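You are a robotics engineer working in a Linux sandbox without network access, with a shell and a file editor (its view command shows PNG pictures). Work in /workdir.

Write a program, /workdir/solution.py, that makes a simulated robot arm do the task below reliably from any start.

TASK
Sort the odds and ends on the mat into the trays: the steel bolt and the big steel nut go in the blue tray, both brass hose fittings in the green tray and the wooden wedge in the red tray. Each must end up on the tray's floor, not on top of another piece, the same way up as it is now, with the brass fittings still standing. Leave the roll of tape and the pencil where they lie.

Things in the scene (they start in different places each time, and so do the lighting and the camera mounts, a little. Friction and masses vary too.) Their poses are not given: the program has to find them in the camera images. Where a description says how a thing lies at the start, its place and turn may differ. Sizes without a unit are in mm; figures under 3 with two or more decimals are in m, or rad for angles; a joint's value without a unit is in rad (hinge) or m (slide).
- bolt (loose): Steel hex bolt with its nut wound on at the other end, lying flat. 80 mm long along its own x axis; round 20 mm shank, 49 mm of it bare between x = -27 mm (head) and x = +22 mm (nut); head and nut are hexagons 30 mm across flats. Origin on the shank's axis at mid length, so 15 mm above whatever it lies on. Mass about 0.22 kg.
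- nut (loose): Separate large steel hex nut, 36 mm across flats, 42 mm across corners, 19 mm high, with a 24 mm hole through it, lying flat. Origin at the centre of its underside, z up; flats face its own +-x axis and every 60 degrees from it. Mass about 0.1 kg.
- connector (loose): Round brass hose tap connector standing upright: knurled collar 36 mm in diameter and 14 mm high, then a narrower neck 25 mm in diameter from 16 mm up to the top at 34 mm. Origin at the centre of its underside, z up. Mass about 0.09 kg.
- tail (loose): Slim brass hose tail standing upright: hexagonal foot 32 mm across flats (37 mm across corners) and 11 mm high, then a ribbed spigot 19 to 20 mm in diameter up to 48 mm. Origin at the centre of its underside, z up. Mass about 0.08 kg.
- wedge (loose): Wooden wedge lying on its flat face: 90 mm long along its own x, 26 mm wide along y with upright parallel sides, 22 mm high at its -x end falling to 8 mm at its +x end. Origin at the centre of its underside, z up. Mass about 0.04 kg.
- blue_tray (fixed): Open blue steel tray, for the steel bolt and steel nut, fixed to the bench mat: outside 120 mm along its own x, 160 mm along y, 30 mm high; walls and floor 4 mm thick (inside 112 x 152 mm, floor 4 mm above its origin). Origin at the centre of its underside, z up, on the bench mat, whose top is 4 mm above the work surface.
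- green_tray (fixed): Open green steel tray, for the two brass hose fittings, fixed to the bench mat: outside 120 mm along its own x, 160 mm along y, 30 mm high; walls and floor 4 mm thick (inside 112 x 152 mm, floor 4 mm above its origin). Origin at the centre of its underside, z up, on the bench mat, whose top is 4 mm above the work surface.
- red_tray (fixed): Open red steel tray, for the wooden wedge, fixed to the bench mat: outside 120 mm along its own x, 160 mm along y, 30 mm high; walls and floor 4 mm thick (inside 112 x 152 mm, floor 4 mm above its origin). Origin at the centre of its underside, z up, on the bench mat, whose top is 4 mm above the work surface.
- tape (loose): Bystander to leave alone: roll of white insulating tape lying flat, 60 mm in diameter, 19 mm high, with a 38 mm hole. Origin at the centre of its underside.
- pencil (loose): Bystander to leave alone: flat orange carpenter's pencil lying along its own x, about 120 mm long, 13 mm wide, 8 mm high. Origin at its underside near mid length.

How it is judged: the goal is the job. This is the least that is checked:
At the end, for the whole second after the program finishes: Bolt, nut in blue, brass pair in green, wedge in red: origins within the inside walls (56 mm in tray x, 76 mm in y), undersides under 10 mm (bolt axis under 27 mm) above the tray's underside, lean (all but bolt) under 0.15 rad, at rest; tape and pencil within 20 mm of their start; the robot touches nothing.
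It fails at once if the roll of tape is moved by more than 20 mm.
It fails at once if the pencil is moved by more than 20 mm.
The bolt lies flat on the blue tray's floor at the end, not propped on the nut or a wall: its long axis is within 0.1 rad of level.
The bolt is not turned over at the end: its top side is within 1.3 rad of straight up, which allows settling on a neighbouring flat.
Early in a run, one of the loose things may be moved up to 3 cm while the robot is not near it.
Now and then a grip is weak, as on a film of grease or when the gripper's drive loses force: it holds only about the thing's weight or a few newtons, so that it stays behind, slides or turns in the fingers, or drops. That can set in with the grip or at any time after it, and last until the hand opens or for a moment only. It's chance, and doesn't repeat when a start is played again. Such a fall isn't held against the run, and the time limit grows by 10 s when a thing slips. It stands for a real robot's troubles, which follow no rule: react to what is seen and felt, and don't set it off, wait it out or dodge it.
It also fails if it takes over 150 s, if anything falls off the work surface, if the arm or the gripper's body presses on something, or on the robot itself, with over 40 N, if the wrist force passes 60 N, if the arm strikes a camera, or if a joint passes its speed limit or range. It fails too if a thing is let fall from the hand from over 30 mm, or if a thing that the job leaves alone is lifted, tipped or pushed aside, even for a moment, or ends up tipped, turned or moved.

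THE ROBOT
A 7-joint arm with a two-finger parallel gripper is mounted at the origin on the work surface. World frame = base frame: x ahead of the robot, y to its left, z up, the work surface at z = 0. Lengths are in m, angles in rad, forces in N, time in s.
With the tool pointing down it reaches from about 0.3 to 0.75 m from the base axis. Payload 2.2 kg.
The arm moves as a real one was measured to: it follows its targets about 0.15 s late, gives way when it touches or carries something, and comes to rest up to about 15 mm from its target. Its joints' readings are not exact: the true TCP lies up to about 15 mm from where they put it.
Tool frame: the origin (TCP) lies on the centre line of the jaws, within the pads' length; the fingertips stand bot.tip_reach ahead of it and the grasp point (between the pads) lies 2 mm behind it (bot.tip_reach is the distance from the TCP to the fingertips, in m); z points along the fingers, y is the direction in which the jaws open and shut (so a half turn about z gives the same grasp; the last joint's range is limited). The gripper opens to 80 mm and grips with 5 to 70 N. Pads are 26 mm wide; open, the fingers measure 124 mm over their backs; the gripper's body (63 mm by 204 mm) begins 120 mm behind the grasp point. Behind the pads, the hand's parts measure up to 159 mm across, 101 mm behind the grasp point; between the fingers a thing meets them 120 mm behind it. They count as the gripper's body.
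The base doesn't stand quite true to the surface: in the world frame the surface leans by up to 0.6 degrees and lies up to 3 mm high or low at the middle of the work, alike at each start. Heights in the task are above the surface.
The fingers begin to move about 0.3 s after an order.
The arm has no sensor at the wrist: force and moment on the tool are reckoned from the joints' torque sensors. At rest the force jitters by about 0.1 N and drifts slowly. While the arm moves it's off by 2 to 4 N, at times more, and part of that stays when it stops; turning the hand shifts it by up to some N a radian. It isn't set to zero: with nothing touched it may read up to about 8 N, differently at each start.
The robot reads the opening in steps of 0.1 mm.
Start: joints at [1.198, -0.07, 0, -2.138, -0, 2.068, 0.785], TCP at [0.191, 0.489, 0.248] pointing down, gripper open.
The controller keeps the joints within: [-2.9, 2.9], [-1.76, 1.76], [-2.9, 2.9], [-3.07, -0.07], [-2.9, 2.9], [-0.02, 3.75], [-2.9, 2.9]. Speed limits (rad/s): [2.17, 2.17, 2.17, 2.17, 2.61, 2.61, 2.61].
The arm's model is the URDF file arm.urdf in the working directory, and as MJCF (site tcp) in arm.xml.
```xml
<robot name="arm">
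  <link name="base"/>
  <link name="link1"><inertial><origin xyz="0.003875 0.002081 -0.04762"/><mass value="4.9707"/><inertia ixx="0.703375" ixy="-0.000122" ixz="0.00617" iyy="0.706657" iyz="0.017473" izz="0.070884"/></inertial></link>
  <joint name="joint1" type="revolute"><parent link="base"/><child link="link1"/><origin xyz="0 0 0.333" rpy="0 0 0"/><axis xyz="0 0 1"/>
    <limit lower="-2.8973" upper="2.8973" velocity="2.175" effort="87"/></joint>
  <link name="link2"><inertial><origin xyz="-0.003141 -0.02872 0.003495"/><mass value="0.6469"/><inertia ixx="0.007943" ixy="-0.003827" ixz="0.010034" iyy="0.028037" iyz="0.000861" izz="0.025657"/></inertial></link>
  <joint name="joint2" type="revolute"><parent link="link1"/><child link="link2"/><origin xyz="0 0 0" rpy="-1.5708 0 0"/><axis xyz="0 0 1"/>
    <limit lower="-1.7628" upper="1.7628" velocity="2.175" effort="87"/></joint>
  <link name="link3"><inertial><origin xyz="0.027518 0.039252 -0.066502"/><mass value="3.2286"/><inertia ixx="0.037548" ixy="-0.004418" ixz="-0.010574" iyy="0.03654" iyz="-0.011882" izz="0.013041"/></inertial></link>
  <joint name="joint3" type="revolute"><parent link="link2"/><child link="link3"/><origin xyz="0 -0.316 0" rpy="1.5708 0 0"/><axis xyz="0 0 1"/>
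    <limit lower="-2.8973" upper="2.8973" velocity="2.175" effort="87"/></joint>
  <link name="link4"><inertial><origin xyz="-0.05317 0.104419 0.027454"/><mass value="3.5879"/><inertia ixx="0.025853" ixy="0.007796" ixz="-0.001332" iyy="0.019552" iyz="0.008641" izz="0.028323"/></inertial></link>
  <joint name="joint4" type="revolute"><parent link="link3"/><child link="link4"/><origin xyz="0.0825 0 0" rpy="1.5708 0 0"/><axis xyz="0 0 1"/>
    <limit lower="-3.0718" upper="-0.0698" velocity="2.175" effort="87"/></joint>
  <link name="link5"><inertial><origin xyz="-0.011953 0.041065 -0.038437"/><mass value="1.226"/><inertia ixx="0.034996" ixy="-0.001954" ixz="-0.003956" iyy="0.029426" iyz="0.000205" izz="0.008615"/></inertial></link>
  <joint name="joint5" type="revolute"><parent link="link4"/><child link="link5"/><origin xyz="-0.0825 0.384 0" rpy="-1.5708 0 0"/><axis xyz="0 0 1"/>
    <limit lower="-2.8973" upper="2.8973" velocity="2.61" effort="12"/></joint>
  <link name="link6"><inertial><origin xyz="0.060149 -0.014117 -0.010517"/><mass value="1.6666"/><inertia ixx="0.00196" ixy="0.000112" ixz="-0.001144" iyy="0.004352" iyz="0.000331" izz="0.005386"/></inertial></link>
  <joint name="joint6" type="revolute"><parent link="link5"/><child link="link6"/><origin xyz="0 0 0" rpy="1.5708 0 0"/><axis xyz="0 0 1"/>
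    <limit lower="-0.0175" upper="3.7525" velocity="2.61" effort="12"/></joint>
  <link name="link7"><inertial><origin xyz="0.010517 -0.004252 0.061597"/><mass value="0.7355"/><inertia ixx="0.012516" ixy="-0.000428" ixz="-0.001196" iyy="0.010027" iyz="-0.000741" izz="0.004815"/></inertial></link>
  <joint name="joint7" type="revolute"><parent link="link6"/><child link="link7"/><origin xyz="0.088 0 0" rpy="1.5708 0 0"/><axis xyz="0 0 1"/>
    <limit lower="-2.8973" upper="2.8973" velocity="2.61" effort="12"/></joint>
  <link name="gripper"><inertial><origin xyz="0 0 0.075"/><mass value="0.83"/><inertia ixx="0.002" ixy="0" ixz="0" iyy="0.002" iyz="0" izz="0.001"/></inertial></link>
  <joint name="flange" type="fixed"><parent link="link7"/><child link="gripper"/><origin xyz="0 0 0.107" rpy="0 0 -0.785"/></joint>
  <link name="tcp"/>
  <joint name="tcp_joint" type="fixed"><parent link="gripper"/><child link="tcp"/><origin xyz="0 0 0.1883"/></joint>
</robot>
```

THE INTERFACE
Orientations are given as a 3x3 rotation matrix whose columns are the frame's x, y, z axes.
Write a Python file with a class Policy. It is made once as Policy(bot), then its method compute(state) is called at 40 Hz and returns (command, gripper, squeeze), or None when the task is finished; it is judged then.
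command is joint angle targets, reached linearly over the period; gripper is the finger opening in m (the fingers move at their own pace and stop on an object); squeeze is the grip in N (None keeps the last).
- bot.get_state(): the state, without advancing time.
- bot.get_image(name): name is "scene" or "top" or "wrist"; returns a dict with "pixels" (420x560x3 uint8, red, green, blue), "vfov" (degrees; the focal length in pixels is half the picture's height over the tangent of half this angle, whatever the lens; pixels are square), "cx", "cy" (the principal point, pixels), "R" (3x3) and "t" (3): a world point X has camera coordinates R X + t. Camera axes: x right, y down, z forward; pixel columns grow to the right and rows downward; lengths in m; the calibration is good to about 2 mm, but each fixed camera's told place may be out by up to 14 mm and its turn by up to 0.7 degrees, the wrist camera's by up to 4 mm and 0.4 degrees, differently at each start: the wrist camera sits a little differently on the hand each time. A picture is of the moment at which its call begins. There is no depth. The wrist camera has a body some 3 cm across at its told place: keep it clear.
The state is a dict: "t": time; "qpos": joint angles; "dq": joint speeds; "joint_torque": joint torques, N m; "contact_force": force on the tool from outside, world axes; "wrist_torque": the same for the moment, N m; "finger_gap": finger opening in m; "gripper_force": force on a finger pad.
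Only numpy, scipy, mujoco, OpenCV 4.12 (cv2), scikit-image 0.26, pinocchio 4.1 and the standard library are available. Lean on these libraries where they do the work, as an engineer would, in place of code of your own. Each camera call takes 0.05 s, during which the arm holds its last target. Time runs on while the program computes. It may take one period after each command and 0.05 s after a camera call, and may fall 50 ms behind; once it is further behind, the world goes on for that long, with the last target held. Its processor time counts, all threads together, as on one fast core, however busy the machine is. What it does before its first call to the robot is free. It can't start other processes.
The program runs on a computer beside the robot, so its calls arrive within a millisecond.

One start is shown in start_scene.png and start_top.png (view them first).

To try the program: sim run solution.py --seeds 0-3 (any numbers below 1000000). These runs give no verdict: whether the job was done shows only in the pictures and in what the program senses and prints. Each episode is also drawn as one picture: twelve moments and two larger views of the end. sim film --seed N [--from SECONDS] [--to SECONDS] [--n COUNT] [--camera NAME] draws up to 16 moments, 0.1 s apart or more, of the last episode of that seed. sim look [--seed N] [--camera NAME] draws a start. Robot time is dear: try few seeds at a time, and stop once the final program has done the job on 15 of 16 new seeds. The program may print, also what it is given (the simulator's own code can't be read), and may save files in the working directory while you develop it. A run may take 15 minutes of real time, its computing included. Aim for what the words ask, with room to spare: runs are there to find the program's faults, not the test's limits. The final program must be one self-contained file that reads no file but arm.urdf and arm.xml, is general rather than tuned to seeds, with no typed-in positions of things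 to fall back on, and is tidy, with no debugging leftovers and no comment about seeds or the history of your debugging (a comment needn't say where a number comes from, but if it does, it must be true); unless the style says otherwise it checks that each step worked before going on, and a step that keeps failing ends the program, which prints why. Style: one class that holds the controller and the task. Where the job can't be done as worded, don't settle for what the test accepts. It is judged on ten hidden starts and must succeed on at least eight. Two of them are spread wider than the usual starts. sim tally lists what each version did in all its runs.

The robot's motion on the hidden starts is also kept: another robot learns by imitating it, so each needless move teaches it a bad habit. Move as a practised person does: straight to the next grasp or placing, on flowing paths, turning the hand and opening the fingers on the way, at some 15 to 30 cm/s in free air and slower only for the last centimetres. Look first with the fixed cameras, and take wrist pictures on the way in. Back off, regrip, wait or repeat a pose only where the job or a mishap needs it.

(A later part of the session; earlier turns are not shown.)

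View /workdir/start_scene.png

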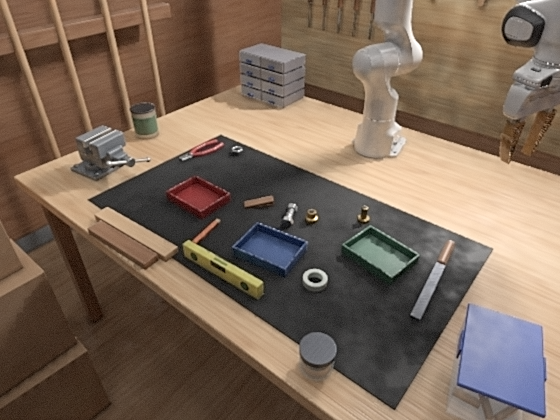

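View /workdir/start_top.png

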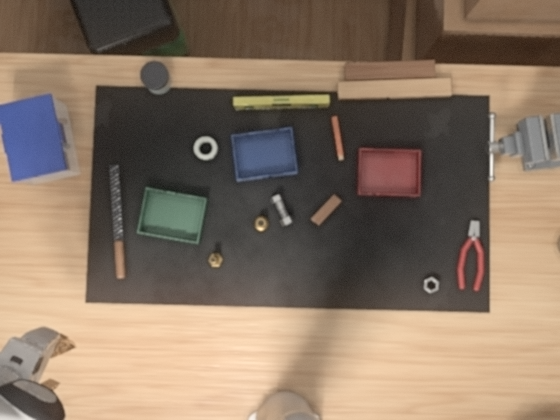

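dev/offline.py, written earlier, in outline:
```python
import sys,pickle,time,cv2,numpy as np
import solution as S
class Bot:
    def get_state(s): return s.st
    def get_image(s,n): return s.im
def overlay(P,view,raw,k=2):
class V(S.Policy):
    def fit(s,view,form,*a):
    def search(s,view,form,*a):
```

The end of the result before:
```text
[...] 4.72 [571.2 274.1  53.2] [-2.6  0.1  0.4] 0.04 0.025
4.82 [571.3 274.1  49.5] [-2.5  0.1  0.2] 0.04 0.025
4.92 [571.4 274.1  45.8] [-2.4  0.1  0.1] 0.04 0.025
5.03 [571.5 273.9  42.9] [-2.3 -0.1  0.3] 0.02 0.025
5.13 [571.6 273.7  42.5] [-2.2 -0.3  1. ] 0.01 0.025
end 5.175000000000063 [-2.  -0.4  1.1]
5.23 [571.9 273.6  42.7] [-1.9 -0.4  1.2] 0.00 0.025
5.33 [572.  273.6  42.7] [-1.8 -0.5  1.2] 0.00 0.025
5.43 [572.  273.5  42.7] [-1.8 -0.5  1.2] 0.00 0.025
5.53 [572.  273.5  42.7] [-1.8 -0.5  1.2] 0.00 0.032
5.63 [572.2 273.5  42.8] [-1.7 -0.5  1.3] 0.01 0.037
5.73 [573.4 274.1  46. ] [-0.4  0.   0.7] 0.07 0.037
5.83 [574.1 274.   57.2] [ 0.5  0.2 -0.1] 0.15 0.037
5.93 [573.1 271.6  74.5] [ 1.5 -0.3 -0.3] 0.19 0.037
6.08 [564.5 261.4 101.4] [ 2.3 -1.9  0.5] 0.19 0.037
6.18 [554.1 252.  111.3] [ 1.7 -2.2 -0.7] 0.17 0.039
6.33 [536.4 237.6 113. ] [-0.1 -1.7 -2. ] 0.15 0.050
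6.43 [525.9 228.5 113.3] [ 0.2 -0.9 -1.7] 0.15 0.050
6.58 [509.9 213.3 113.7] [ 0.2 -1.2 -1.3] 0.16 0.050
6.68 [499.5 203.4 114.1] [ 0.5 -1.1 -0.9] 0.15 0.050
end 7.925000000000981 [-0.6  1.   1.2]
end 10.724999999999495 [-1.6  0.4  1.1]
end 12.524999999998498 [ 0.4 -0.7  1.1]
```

```bash
cd /workdir; cat > dev/tail.py <<'E'


import pickle, time, zlib
Base = Policy
class Policy(Base):
    def __init__(s, bot):
        s.L=dict(ticks=[],pics=[],ev=[]); gi=bot.get_image
        class B:
            tip_reach=bot.tip_reach
            def get_state(_): return bot.get_state()
            def get_image(_,n):
                st=bot.get_state(); im=gi(n); s.L['pics'].append(dict(n=n,st=st,im=im)); return im
        super().__init__(B())
    def ev(s,m,show=True):
        s.L['ev'].append((s.now,m))
        if show: print(f'{s.now:.2f} {m}')
    def take(s,n):
        s.view=super().take(n); return s.view
    def fit(s,view,form,*a,**k):
        r=super().fit(view,form,*a,**k); s.ev(f'fit {form.kind} '+(f'{r.support:.2f}/{r.surprise:.0f}' if r else 'none'),False); return r
    def search(s,view,form,*a,**k):
        r=super().search(view,form,*a,**k); s.ev(f'search {form.kind} {r[0]:.2f}',False); return r
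    def steer(s,g):
        s.ev(f'steer {((s.to_readings(g)-s.destination())*1e3).round(0)}',False); super().steer(g)
    def freeze(s):
        p=s.hand(s.state['qpos'],s.x)[0]
        s.ev(f'  touch {(s.forward(s.state["qpos"])[0][2]-s.destination()[2])*1e3:.1f} above goal'); super().freeze()
    def pick(s,p,*a):
        r=yield from super().pick(p,*a); h,R,_=s.hand(s.state['qpos'],s.x); e=R.T@(s.pose(p)[0]-h)
        s.ev(f'pick {p.shape.kind} {r} seen {p.sightings} gap {s.state["finger_gap"]*1e3:.1f} F {s.state["gripper_force"]:.0f} inhand {(e*1e3).round(1)}'); return r
    def place(s,p,*a):
        r=yield from super().place(p,*a); s.ev(f'place {p.shape.kind} {r}'); return r
    def compute(s,st):
        t=time.process_time(); r=super().compute(st); dt=time.process_time()-t
        s.L['ticks'].append(dict(st=st,r=r,ref=s.reference(st['t']-DELAY),dt=dt,held=s.held.shape.kind if s.held else None))
        if s.L['pics']: s.L['pics'][-1].update(x=s.x.copy(),forms=[(t.shape.kind,t.shape.lying,t.level,t.known,t is s.held) for t in s.things])
        if r is None:
            s.L['pics'].append(dict(n='end',im=s.bot.get_image('wrist'))); s.L['pics'].pop(-2)
            f=f"data/r{zlib.crc32(s.L['pics'][0]['im']['R'].tobytes())%100000}.pkl"; pickle.dump(s.L,open(f,'wb'))
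            print(f,'pics',len(s.L['pics']),'bench',(s.x[BENCH]*1e3).round(1),'mount',(s.x[MOUNT]*1e3).round(1))
        return r
E
cat > dev/go.sh <<'E'
#!/bin/bash
cd /workdir; cat solution.py dev/tail.py > dev/logged.py; sim run dev/logged.py --seeds $1
E
chmod +x dev/go.sh; dev/go.sh 0
```

```text
seed 0: ran (29.84 s, 0.27 s of it while the program computed)
  peaks (forces smoothed over 0.04 s; joint_speed as a share of its limit): {'wrist_N': 7.94, 'joint_speed': 0.69}
  printed:
    3.34 pick tail True seen 4 gap 16.0 F 35 inhand [ 0.2  0.7 35.9]
    5.22   touch 5.7 above goal
    5.59 place tail True
    8.77 pick wedge True seen 0 gap 23.4 F 35 inhand [-5.1 -0.2 21.8]
    10.69   touch 4.1 above goal
    11.07 place wedge True
    13.52 pick nut True seen 1 gap 33.5 F 35 inhand [ 0.5 -0.4 22.2]
    15.97   touch 4.4 above goal
    16.34 place nut True
    19.12 pick bolt True seen 2 gap 17.0 F 35 inhand [ 0.7  0.2 22.5]
    21.04   touch 4.4 above goal
    21.42 place bolt True
    24.12 pick connector True seen 1 gap 21.2 F 35 inhand [ 1.1  1.2 37.6]
    27.27   touch 4.0 above goal
    27.64 place connector True
    data/r14704.pkl pics 30 bench [ 1.3  0.1 -4.3] mount [-1.1 -1.7  0.2  1.6  1.9  2. ]
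seed 0 drawn, picture: /workdir/pics/film_4_0.png
1 run
```

View /workdir/pics/film_4_0.png

```bash
cd /workdir; cat > dev/show.py <<'E'
from offline import *
L=pickle.load(open(f'data/r{sys.argv[1]}.pkl','rb')); t0,t1=map(float,sys.argv[2:4]); mode=sys.argv[4]
b=Bot(); b.st=L['pics'][0]['st']; P=S.Policy(b)
if 'e' in mode:
    last=None
    for t,m in L['ev']:
        if t0<=t<=t1: print(f'\n{t:.2f}' if t!=last else '',m,end=';'); last=t
if 't' in mode:
    for k in L['ticks'][::int(sys.argv[5]) if len(sys.argv)>5 else 3]:
        st=k['st']
        if t0<=st['t']<=t1:
            p=P.forward(st['qpos'])[0]; v=(P.jacobian(p)@st['dq'])[:3]
            print(f"{st['t']:.2f}",p*1e3,(p-k['ref'][:3])*1e3,f"v{np.linalg.norm(v):.2f} gap {st['finger_gap']*1e3:.1f} F {st['gripper_force']:.1f}",st['contact_force'],f"{k['dt']*1e3:.0f}ms")
if 'p' in mode:
    ims=[]
    for p in L['pics']:
        if 'x' in p and t0<=p['st']['t']<=t1:
            b.st,b.im=p['st'],p['im']; v=P.take(p['n']); P.x=p['x'].copy()
            for t,f in zip(P.things,p['forms']):
                t.shape=P.shapes[f[0]] if not f[1] else P.toppled[f[0]]; t.level=f[2]; t.known=f[3] and not f[4]
            im=cv2.resize(overlay(P,v,b.im['pixels']),(672,504),interpolation=cv2.INTER_AREA); cv2.putText(im,f"{p['st']['t']:.2f}",(5,20),0,.7,(0,255,255),2); ims.append(im)
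    ims=ims[:12]; ims+=[ims[0]*0]*(-len(ims)%3); cv2.imwrite('m.png',np.vstack([np.hstack(ims[i:i+3]) for i in range(0,len(ims),3)]))
E
python dev/show.py 14704 0 14 ep; python dev/show.py 14704 1.5 9 t 4
```

View /workdir/m.png

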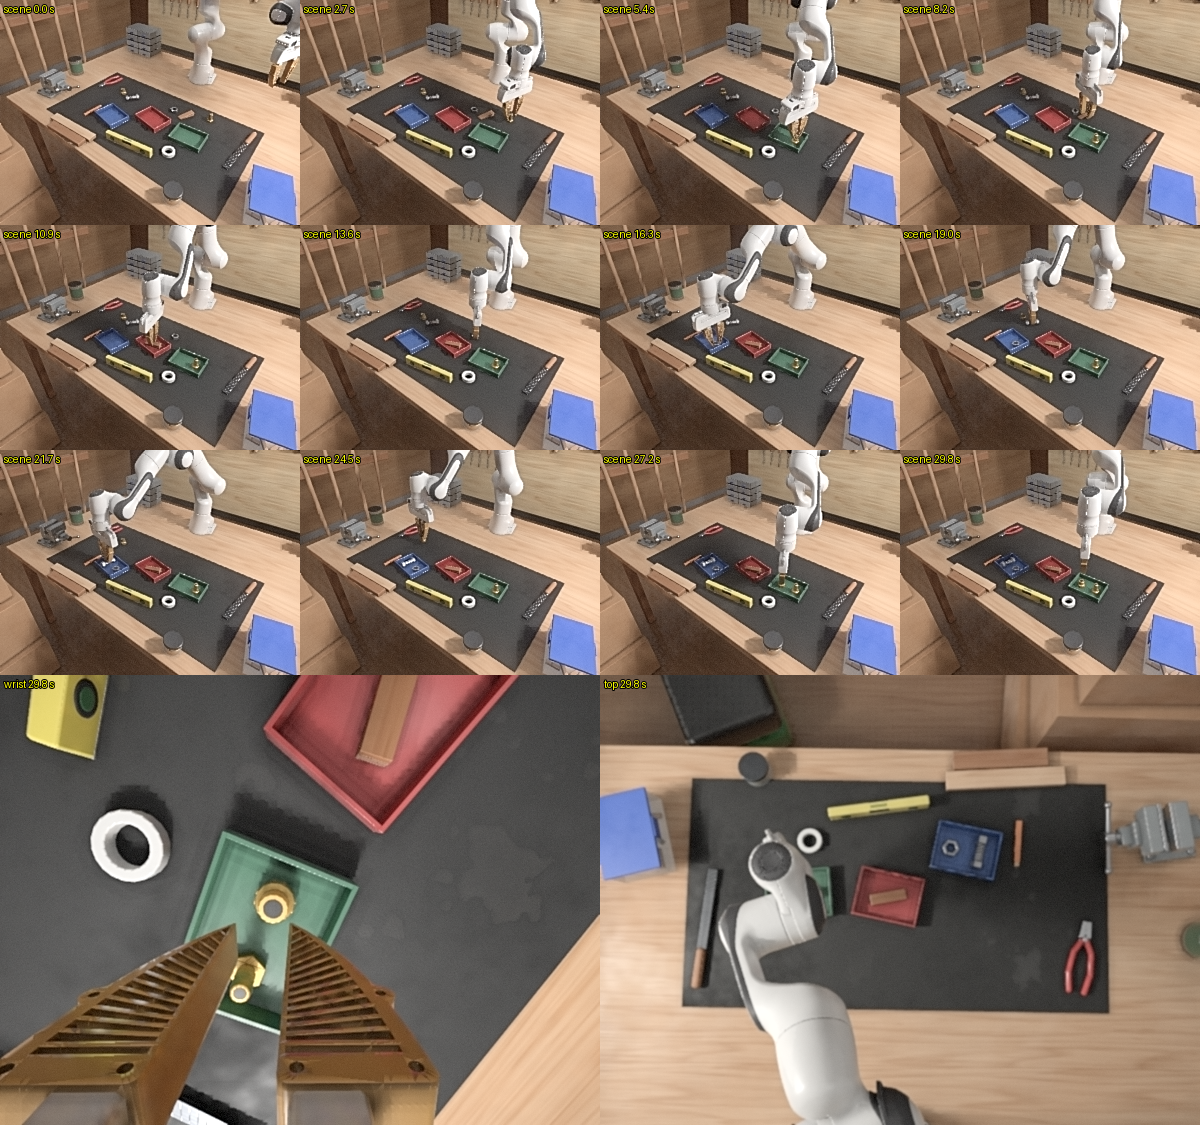

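```text

0.00 search blue 0.77; fit blue 0.79/0; search green 0.86; fit green 0.53/0; search red 0.78; fit red 0.58/0; search wedge 0.75; fit wedge 0.65/0; search tape 0.71; fit tape 0.48/0; search pencil 0.70; fit pencil 0.51/0; search nut 0.68; fit nut 0.63/0; search bolt 0.70; fit bolt 0.36/0; search connector 0.62; fit connector 0.62/0; search tail 0.54; fit tail 0.45/0;
0.37 fit finger 0.78/2; fit finger 0.22/0; fit green 0.26/2;
0.44 search connector 0.65;
0.47 fit connector 0.23/1; fit tail 0.38/2; fit tail 0.37/1; fit tail 0.41/1;
0.49 steer [ 9. -4. -1. -0.  0.];
0.92 fit finger 0.74/0; fit finger 0.19/0; fit green 0.38/6;
0.99 search tail 0.74;
1.02 fit connector 0.40/0; fit tail 0.55/0; fit tail 0.35/0; fit tail 0.52/2;
1.04 steer [ 0. -5. -0. -1.  0.];
1.22 fit finger 0.84/0; fit finger 0.14/5; fit green 0.44/7; fit red 0.23/1;
1.29 search tail 0.76;
1.32 fit connector 0.33/1; fit tail 0.46/2; fit tail 0.37/2; fit tail 0.40/2;
1.34 steer [-6.  4.  5. 18.  0.];
1.52 fit finger 0.74/0; fit finger 0.47/2; fit green 0.57/1; fit red 0.37/2;
1.59 steer [-1. -0.  0.  1.  0.];
1.82 fit finger 0.27/0; fit finger 0.38/1; fit green 0.60/1;
1.89 search tail 0.71;
1.92 fit tail 0.42/3;
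1.94 steer [-2.  1.  1.  1.  0.];
3.34 pick tail True seen 4 gap 16.0 F 35 inhand [ 0.2  0.7 35.9];
3.74 fit green 0.50/0;
3.82 steer [-0. -0. -0.  0.  0.];
4.24 fit green 0.95/3;
4.32 steer [ 1. -3. -0.  2.  0.];
5.22   touch 5.7 above goal;
5.59 place tail True; steer [0. 0. 0. 0. 0.];
5.97 fit finger 0.62/0; fit finger 0.50/0; fit green 0.88/1;
6.04 fit tail 0.33/0;
6.07 steer [ 0. -0. -0.  0.  0.];
6.27 fit green 0.90/0;
6.34 fit tail 0.41/0;
6.37 steer [ 0. -0.  0.  1.  0.];
6.57 fit green 0.95/0; fit red 0.84/1;
6.64 steer [ 0. -1.  0.  2.  0.];
6.87 fit green 0.91/0; fit red 0.89/0;
6.94 steer [-0.  0. -0.  0.  0.];
7.17 fit green 0.70/0; fit red 0.84/0;
7.24 search nut 0.83;
7.27 fit nut 0.51/0;
7.29 steer [-0.  0. -0.  1.  0.];
8.77 pick wedge True seen 0 gap 23.4 F 35 inhand [-5.1 -0.2 21.8];
9.19 fit green 0.45/0; fit red 0.69/0;
9.27 steer [0. 0. 0. 1. 0.];
9.69 fit red 0.88/1;
9.77 steer [ 1. -1.  0. -0.  0.];
10.69   touch 4.1 above goal;
11.07 place wedge True; steer [ 0.  0. -0.  0.  0.];
11.52 fit red 0.88/1;
11.59 fit wedge 0.56/1;
11.62 steer [ 0. -1. -0.  0.  0.];
11.82 fit red 0.89/0;
11.89 steer [-0. -0.  0.  0.  0.];
13.52 pick nut True seen 1 gap 33.5 F 35 inhand [ 0.5 -0.4 22.2];1.62 [358.8 289.5 132. ] [-0.   0.  -0.9] v0.24 gap 44.0 F 0.0 [ 2.3  1.2 -3.1] 2ms
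1.72 [368.9 276.  120.8] [-0.8  0.8 -1.1] v0.18 gap 44.0 F 0.0 [ 1.7  2.  -2.9] 1ms
1.82 [375.5 267.3 107.1] [-1.3  1.5 -1.1] v0.16 gap 44.0 F 0.0 [ 2.6  1.3 -3.4] 11ms
1.97 [377.9 262.9  86.9] [-2.   1.7 -0.5] v0.12 gap 44.0 F 0.0 [ 2.1  2.3 -3.3] 0ms
2.07 [378.  262.9  74.9] [-1.8  1.8  0. ] v0.12 gap 44.0 F 0.0 [ 1.2  2.7 -4.2] 1ms
2.17 [377.8 262.8  64.2] [-1.6  1.4  1. ] v0.09 gap 44.0 F 0.0 [ 1.4  2.6 -4.8] 1ms
2.27 [377.6 262.7  56.7] [-1.   0.6  1.5] v0.06 gap 44.0 F 0.0 [ 0.1  2.7 -3.9] 1ms
2.37 [377.7 262.7  51.6] [-0.3  0.2  1.7] v0.04 gap 44.0 F 0.0 [ 0.5  2.4 -4.4] 1ms
2.47 [377.7 262.7  48. ] [-0.3  0.2  1.5] v0.03 gap 44.0 F 0.0 [ 0.7  2.6 -4.1] 1ms
2.57 [377.4 262.5  46.9] [-0.6  0.   1.8] v0.01 gap 44.0 F 0.0 [ 0.7  2.3 -3.5] 0ms
2.67 [377.4 262.5  46.9] [-0.6 -0.   1.9] v0.00 gap 44.0 F 0.0 [ 0.8  2.2 -3.8] 1ms
2.77 [377.4 262.5  46.9] [-0.6 -0.   1.9] v0.00 gap 44.0 F 0.0 [ 0.8  2.4 -4.1] 1ms
2.87 [377.4 262.5  46.9] [-0.6 -0.   1.9] v0.00 gap 44.0 F 0.0 [ 0.9  2.3 -3.7] 1ms
2.97 [377.4 262.5  46.9] [-0.6 -0.   1.9] v0.00 gap 41.8 F 0.0 [ 0.8  2.3 -3.9] 0ms
3.07 [377.4 262.5  46.9] [-0.6 -0.   1.9] v0.00 gap 33.2 F 0.0 [ 1.1  2.3 -3.8] 1ms
3.17 [377.4 262.5  46.9] [-0.6 -0.   1.9] v0.00 gap 23.3 F 0.0 [ 0.9  2.2 -4.2] 0ms
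3.27 [377.4 262.5  46.9] [-0.6 -0.   1.9] v0.00 gap 16.0 F 35.0 [ 2.1  1.6 -2.8] 0ms
3.37 [377.4 262.5  46.9] [-0.6 -0.   1.9] v0.00 gap 16.0 F 35.0 [ 2.   1.4 -2.5] 0ms
3.47 [377.5 262.6  47. ] [-0.5  0.1  1.9] v0.01 gap 16.0 F 35.0 [ 1.3  2.1 -4.6] 0ms
3.57 [378.1 263.   50.3] [0.1 0.5 1.5] v0.07 gap 16.0 F 35.0 [ 0.6  2.5 -6.2] 1ms
3.67 [379.3 263.5  61.3] [0.8 0.9 0.5] v0.16 gap 16.0 F 35.0 [-0.4  2.  -6.1] 0ms
3.82 [393.3 264.7  83.5] [ 4.4  1.2 -1.9] v0.20 gap 16.0 F 35.0 [-1.4  0.9 -3.3] 2ms
3.92 [411.7 265.8  90.8] [ 5.6  0.9 -3.3] v0.21 gap 16.0 F 35.0 [-0.7  2.  -3.3] 0ms
4.02 [434.4 268.   93.1] [ 4.6  1.  -2.5] v0.24 gap 16.0 F 35.0 [-0.4  3.1 -3.8] 0ms
4.12 [458.9 270.6  95.3] [ 3.2  1.4 -0.3] v0.25 gap 16.0 F 35.0 [ 0.7  2.1 -3.7] 0ms
4.22 [483.9 272.5  96.7] [2.3 1.1 1.1] v0.25 gap 16.0 F 35.0 [ 1.1  2.8 -3.5] 1ms
4.37 [522.6 275.   96.6] [2.1 0.3 1. ] v0.24 gap 16.0 F 35.0 [ 1.2  1.7 -4.5] 1ms
4.47 [544.6 276.3  95.2] [ 0.2 -0.5 -0.4] v0.20 gap 16.0 F 35.0 [ 1.4  2.1 -3.7] 0ms
4.57 [560.7 276.8  92.5] [-1.4 -0.7 -1.7] v0.13 gap 16.0 F 35.0 [ 1.5  2.  -2.8] 0ms
4.67 [569.  276.4  85.6] [-2.5 -0.7 -2.6] v0.10 gap 16.0 F 35.0 [ 0.4  1.9 -3.3] 0ms
4.77 [570.6 276.1  75.2] [-3.3 -0.7 -2.4] v0.10 gap 16.0 F 35.0 [-0.   1.9 -4.4] 1ms
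4.87 [570.9 276.2  66.8] [-3.1 -0.5 -1.1] v0.07 gap 16.0 F 35.0 [-0.2  1.7 -4.2] 0ms
4.97 [571.4 276.5  61.4] [-2.6 -0.3 -0.1] v0.04 gap 16.0 F 35.0 [-0.3  2.3 -4.4] 0ms
5.07 [571.7 276.6  57.8] [-2.3 -0.1  0.4] v0.04 gap 16.0 F 35.0 [-0.1  2.  -3.9] 0ms
5.17 [571.9 276.7  54.2] [-2.1 -0.   0.3] v0.04 gap 16.0 F 35.0 [-0.6  1.4 -3.5] 0ms
5.27 [572.7 277.2  53. ] [-1.3  0.5  0.3] v0.01 gap 16.0 F 35.0 [-0.9  1.5 -0.6] 0ms
5.37 [573.  277.3  53.1] [-1.   0.5  0.3] v0.00 gap 16.0 F 35.0 [-0.5  1.6 -1.7] 0ms
5.47 [573.  277.3  53.1] [-1.   0.5  0.3] v0.00 gap 16.0 F 35.0 [-0.7  1.6 -1.8] 0ms
5.57 [573.  277.3  53.1] [-1.   0.5  0.3] v0.00 gap 18.2 F 1.7 [-0.7  1.7 -2.9] 0ms
5.67 [573.  277.2  53.1] [-1.   0.4  0.3] v0.00 gap 25.9 F 0.0 [-0.5  1.6 -2.9] 1ms
5.77 [573.5 277.2  54.6] [-0.5  0.4  0.8] v0.04 gap 27.7 F 0.0 [-0.4  1.8 -4.4] 0ms
5.87 [573.8 277.2  63.6] [-0.2  0.4  2.1] v0.14 gap 27.9 F 0.0 [ 0.4  2.3 -4.4] 0ms
5.97 [574.  276.7  80.1] [0.3 0.2 3. ] v0.18 gap 27.9 F 0.0 [ 0.5  1.6 -3.3] 13ms
6.12 [569.5 270.2 105.7] [ 0.6 -1.8  2.2] v0.16 gap 27.9 F 0.0 [ 1.7  3.6 -3.1] 1ms
6.22 [562.2 262.2 115. ] [ 0.6 -2.9 -0.2] v0.15 gap 30.1 F 0.0 [ 3.5  1.7 -2.2] 0ms
6.37 [545.9 247.4 116.5] [-0.4 -3.1 -2.1] v0.15 gap 43.7 F 0.0 [ 4.2  1.2 -3.3] 3ms
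6.47 [535.4 238.3 116.8] [-0.4 -2.  -1.7] v0.14 gap 49.2 F 0.0 [ 4.3  1.1 -2.7] 1ms
6.57 [524.7 228.8 117.4] [-0.4 -1.4 -1.1] v0.15 gap 49.9 F 0.0 [ 5.1  0.2 -3.4] 11ms
6.72 [508.3 213.5 117.8] [-0.8 -1.7 -0.6] v0.14 gap 50.0 F 0.0 [ 6.8  0.  -3.5] 2ms
6.82 [497.7 203.6 118. ] [-0.6 -1.5 -0.4] v0.15 gap 50.0 F 0.0 [ 6.6 -1.7 -3.8] 0ms
6.97 [481.3 187.7 115.7] [-1.  -1.5 -1.7] v0.17 gap 50.0 F 0.0 [ 7.2 -4.3 -2.6] 1ms
7.07 [470.8 177.8 109.3] [-0.9 -1.  -2.6] v0.17 gap 50.0 F 0.0 [ 7.8 -4.7 -2.6] 0ms
7.17 [460.1 167.9  98.3] [-1.  -0.8 -3.2] v0.19 gap 50.0 F 0.0 [ 8.8 -5.4 -2.1] 8ms
7.32 [444.3 153.5  79.3] [-1.2 -0.6 -3.4] v0.17 gap 50.0 F 0.0 [ 8.9 -8.7 -3.7] 1ms
7.42 [437.1 147.1  67.5] [-0.6  0.3 -2.5] v0.14 gap 50.0 F 0.0 [ 7.9 -9.8 -3.4] 1ms
7.52 [432.6 143.8  55.8] [-0.5  1.1 -1.6] v0.12 gap 50.0 F 0.0 [ 8.9 -9.4 -3.4] 0ms
7.62 [430.8 143.1  46.2] [-0.7  1.6 -0. ] v0.08 gap 50.0 F 0.0 [ 9.1 -9.  -3.8] 1ms
7.72 [430.9 143.1  40. ] [-0.5  1.6  1.4] v0.05 gap 50.0 F 0.0 [ 9.5 -8.2 -3.7] 1ms
7.82 [430.9 143.1  35.5] [-0.5  1.5  1.9] v0.04 gap 50.0 F 0.0 [ 9.5 -8.6 -3.4] 0ms
7.92 [430.7 143.   32.3] [-0.7  1.4  1.7] v0.02 gap 50.0 F 0.0 [ 9.6 -8.2 -3.6] 1ms
8.02 [430.4 142.8  31.6] [-1.1  1.2  1.8] v0.00 gap 50.0 F 0.0 [10.  -8.5 -2.6] 1ms
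8.12 [430.5 142.5  31.6] [-1.   0.9  1.8] v0.00 gap 50.0 F 0.0 [ 9.2 -8.5 -3.5] 1ms
8.22 [430.6 142.2  31.6] [-0.9  0.6  1.8] v0.00 gap 50.0 F 0.0 [ 9.4 -8.6 -2.9] 0ms
8.32 [430.6 142.   31.6] [-0.8  0.4  1.8] v0.00 gap 50.0 F 0.0 [ 9.1 -8.6 -3.1] 0ms
8.42 [430.7 141.9  31.6] [-0.8  0.3  1.8] v0.00 gap 46.0 F 0.0 [ 9.1 -8.7 -2.9] 0ms
8.52 [430.7 141.8  31.6] [-0.7  0.2  1.8] v0.00 gap 36.7 F 0.0 [ 9.  -8.9 -3. ] 1ms
8.62 [430.7 141.7  31.6] [-0.7  0.1  1.8] v0.00 gap 26.8 F 0.1 [ 8.7 -9.3 -2.9] 1ms
8.72 [430.7 141.7  31.6] [-0.7  0.1  1.8] v0.00 gap 23.4 F 35.0 [ 8.9 -8.8 -2.8] 1ms
8.82 [430.7 141.7  31.6] [-0.7  0.1  1.8] v0.00 gap 23.4 F 35.0 [ 8.7 -8.6 -2.9] 0ms
8.92 [430.9 141.7  31.9] [-0.5  0.1  1.7] v0.02 gap 23.4 F 35.0 [ 8.7 -9.  -4.1] 0ms
```

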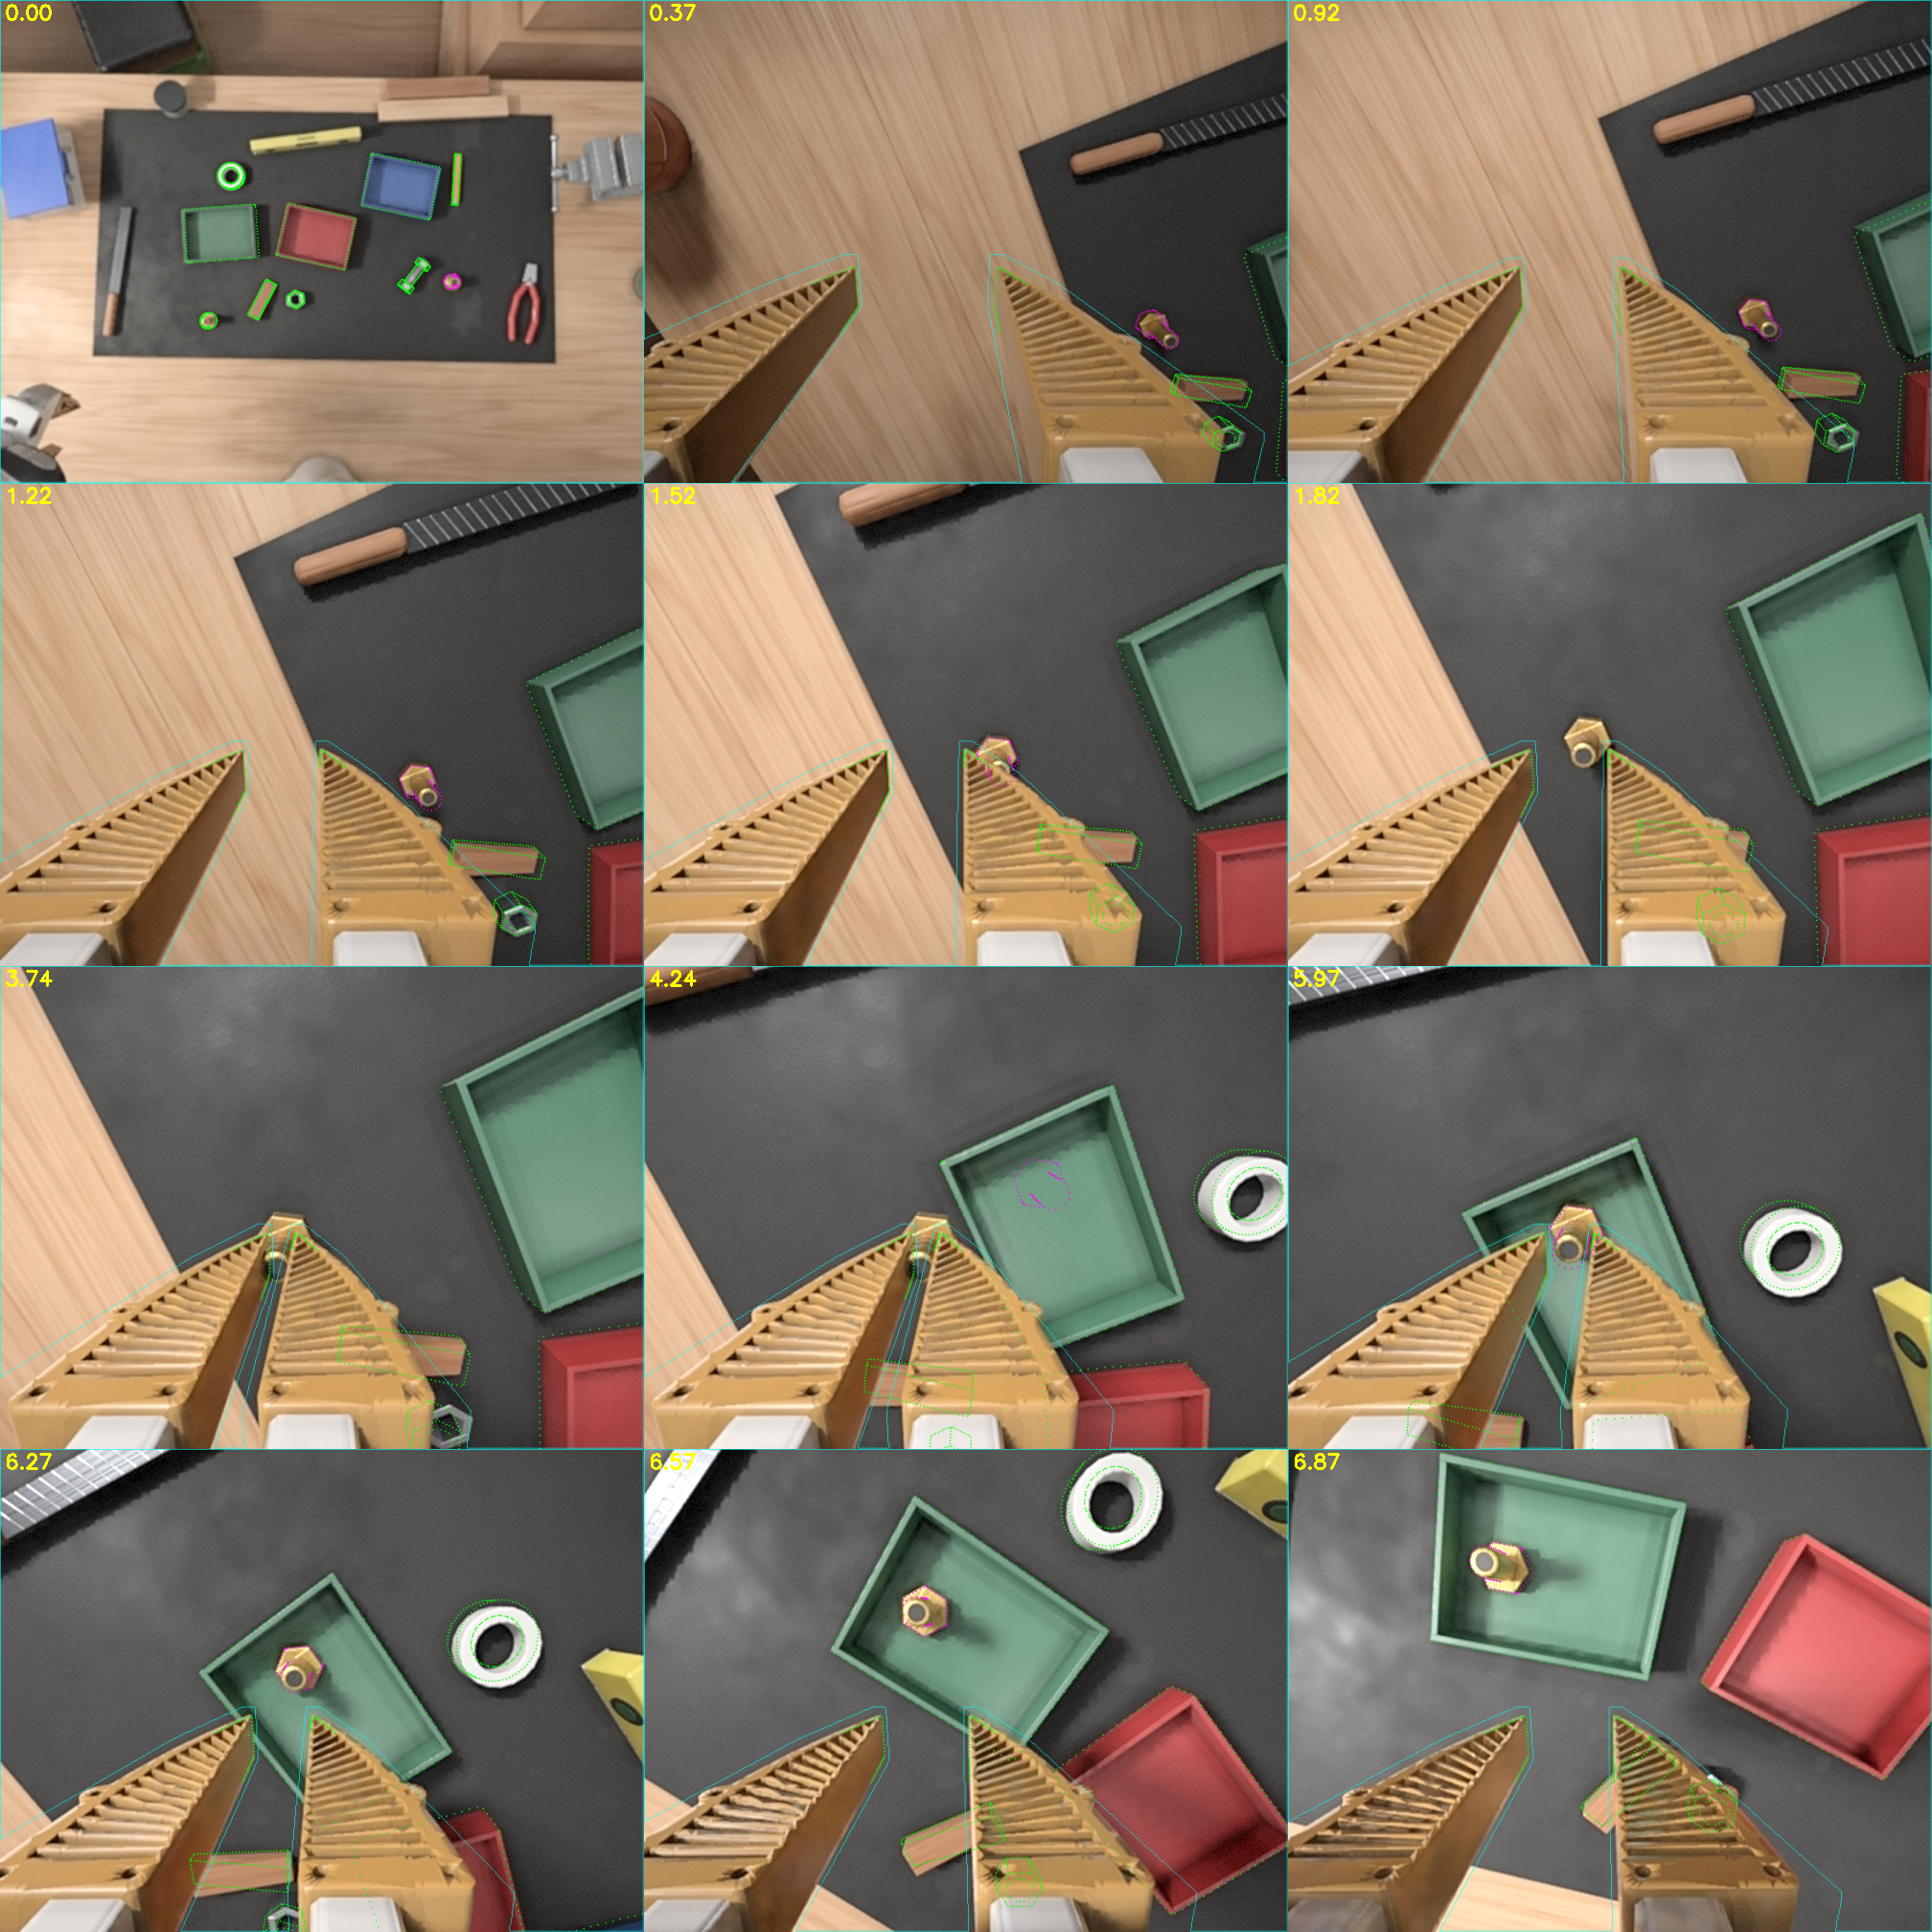

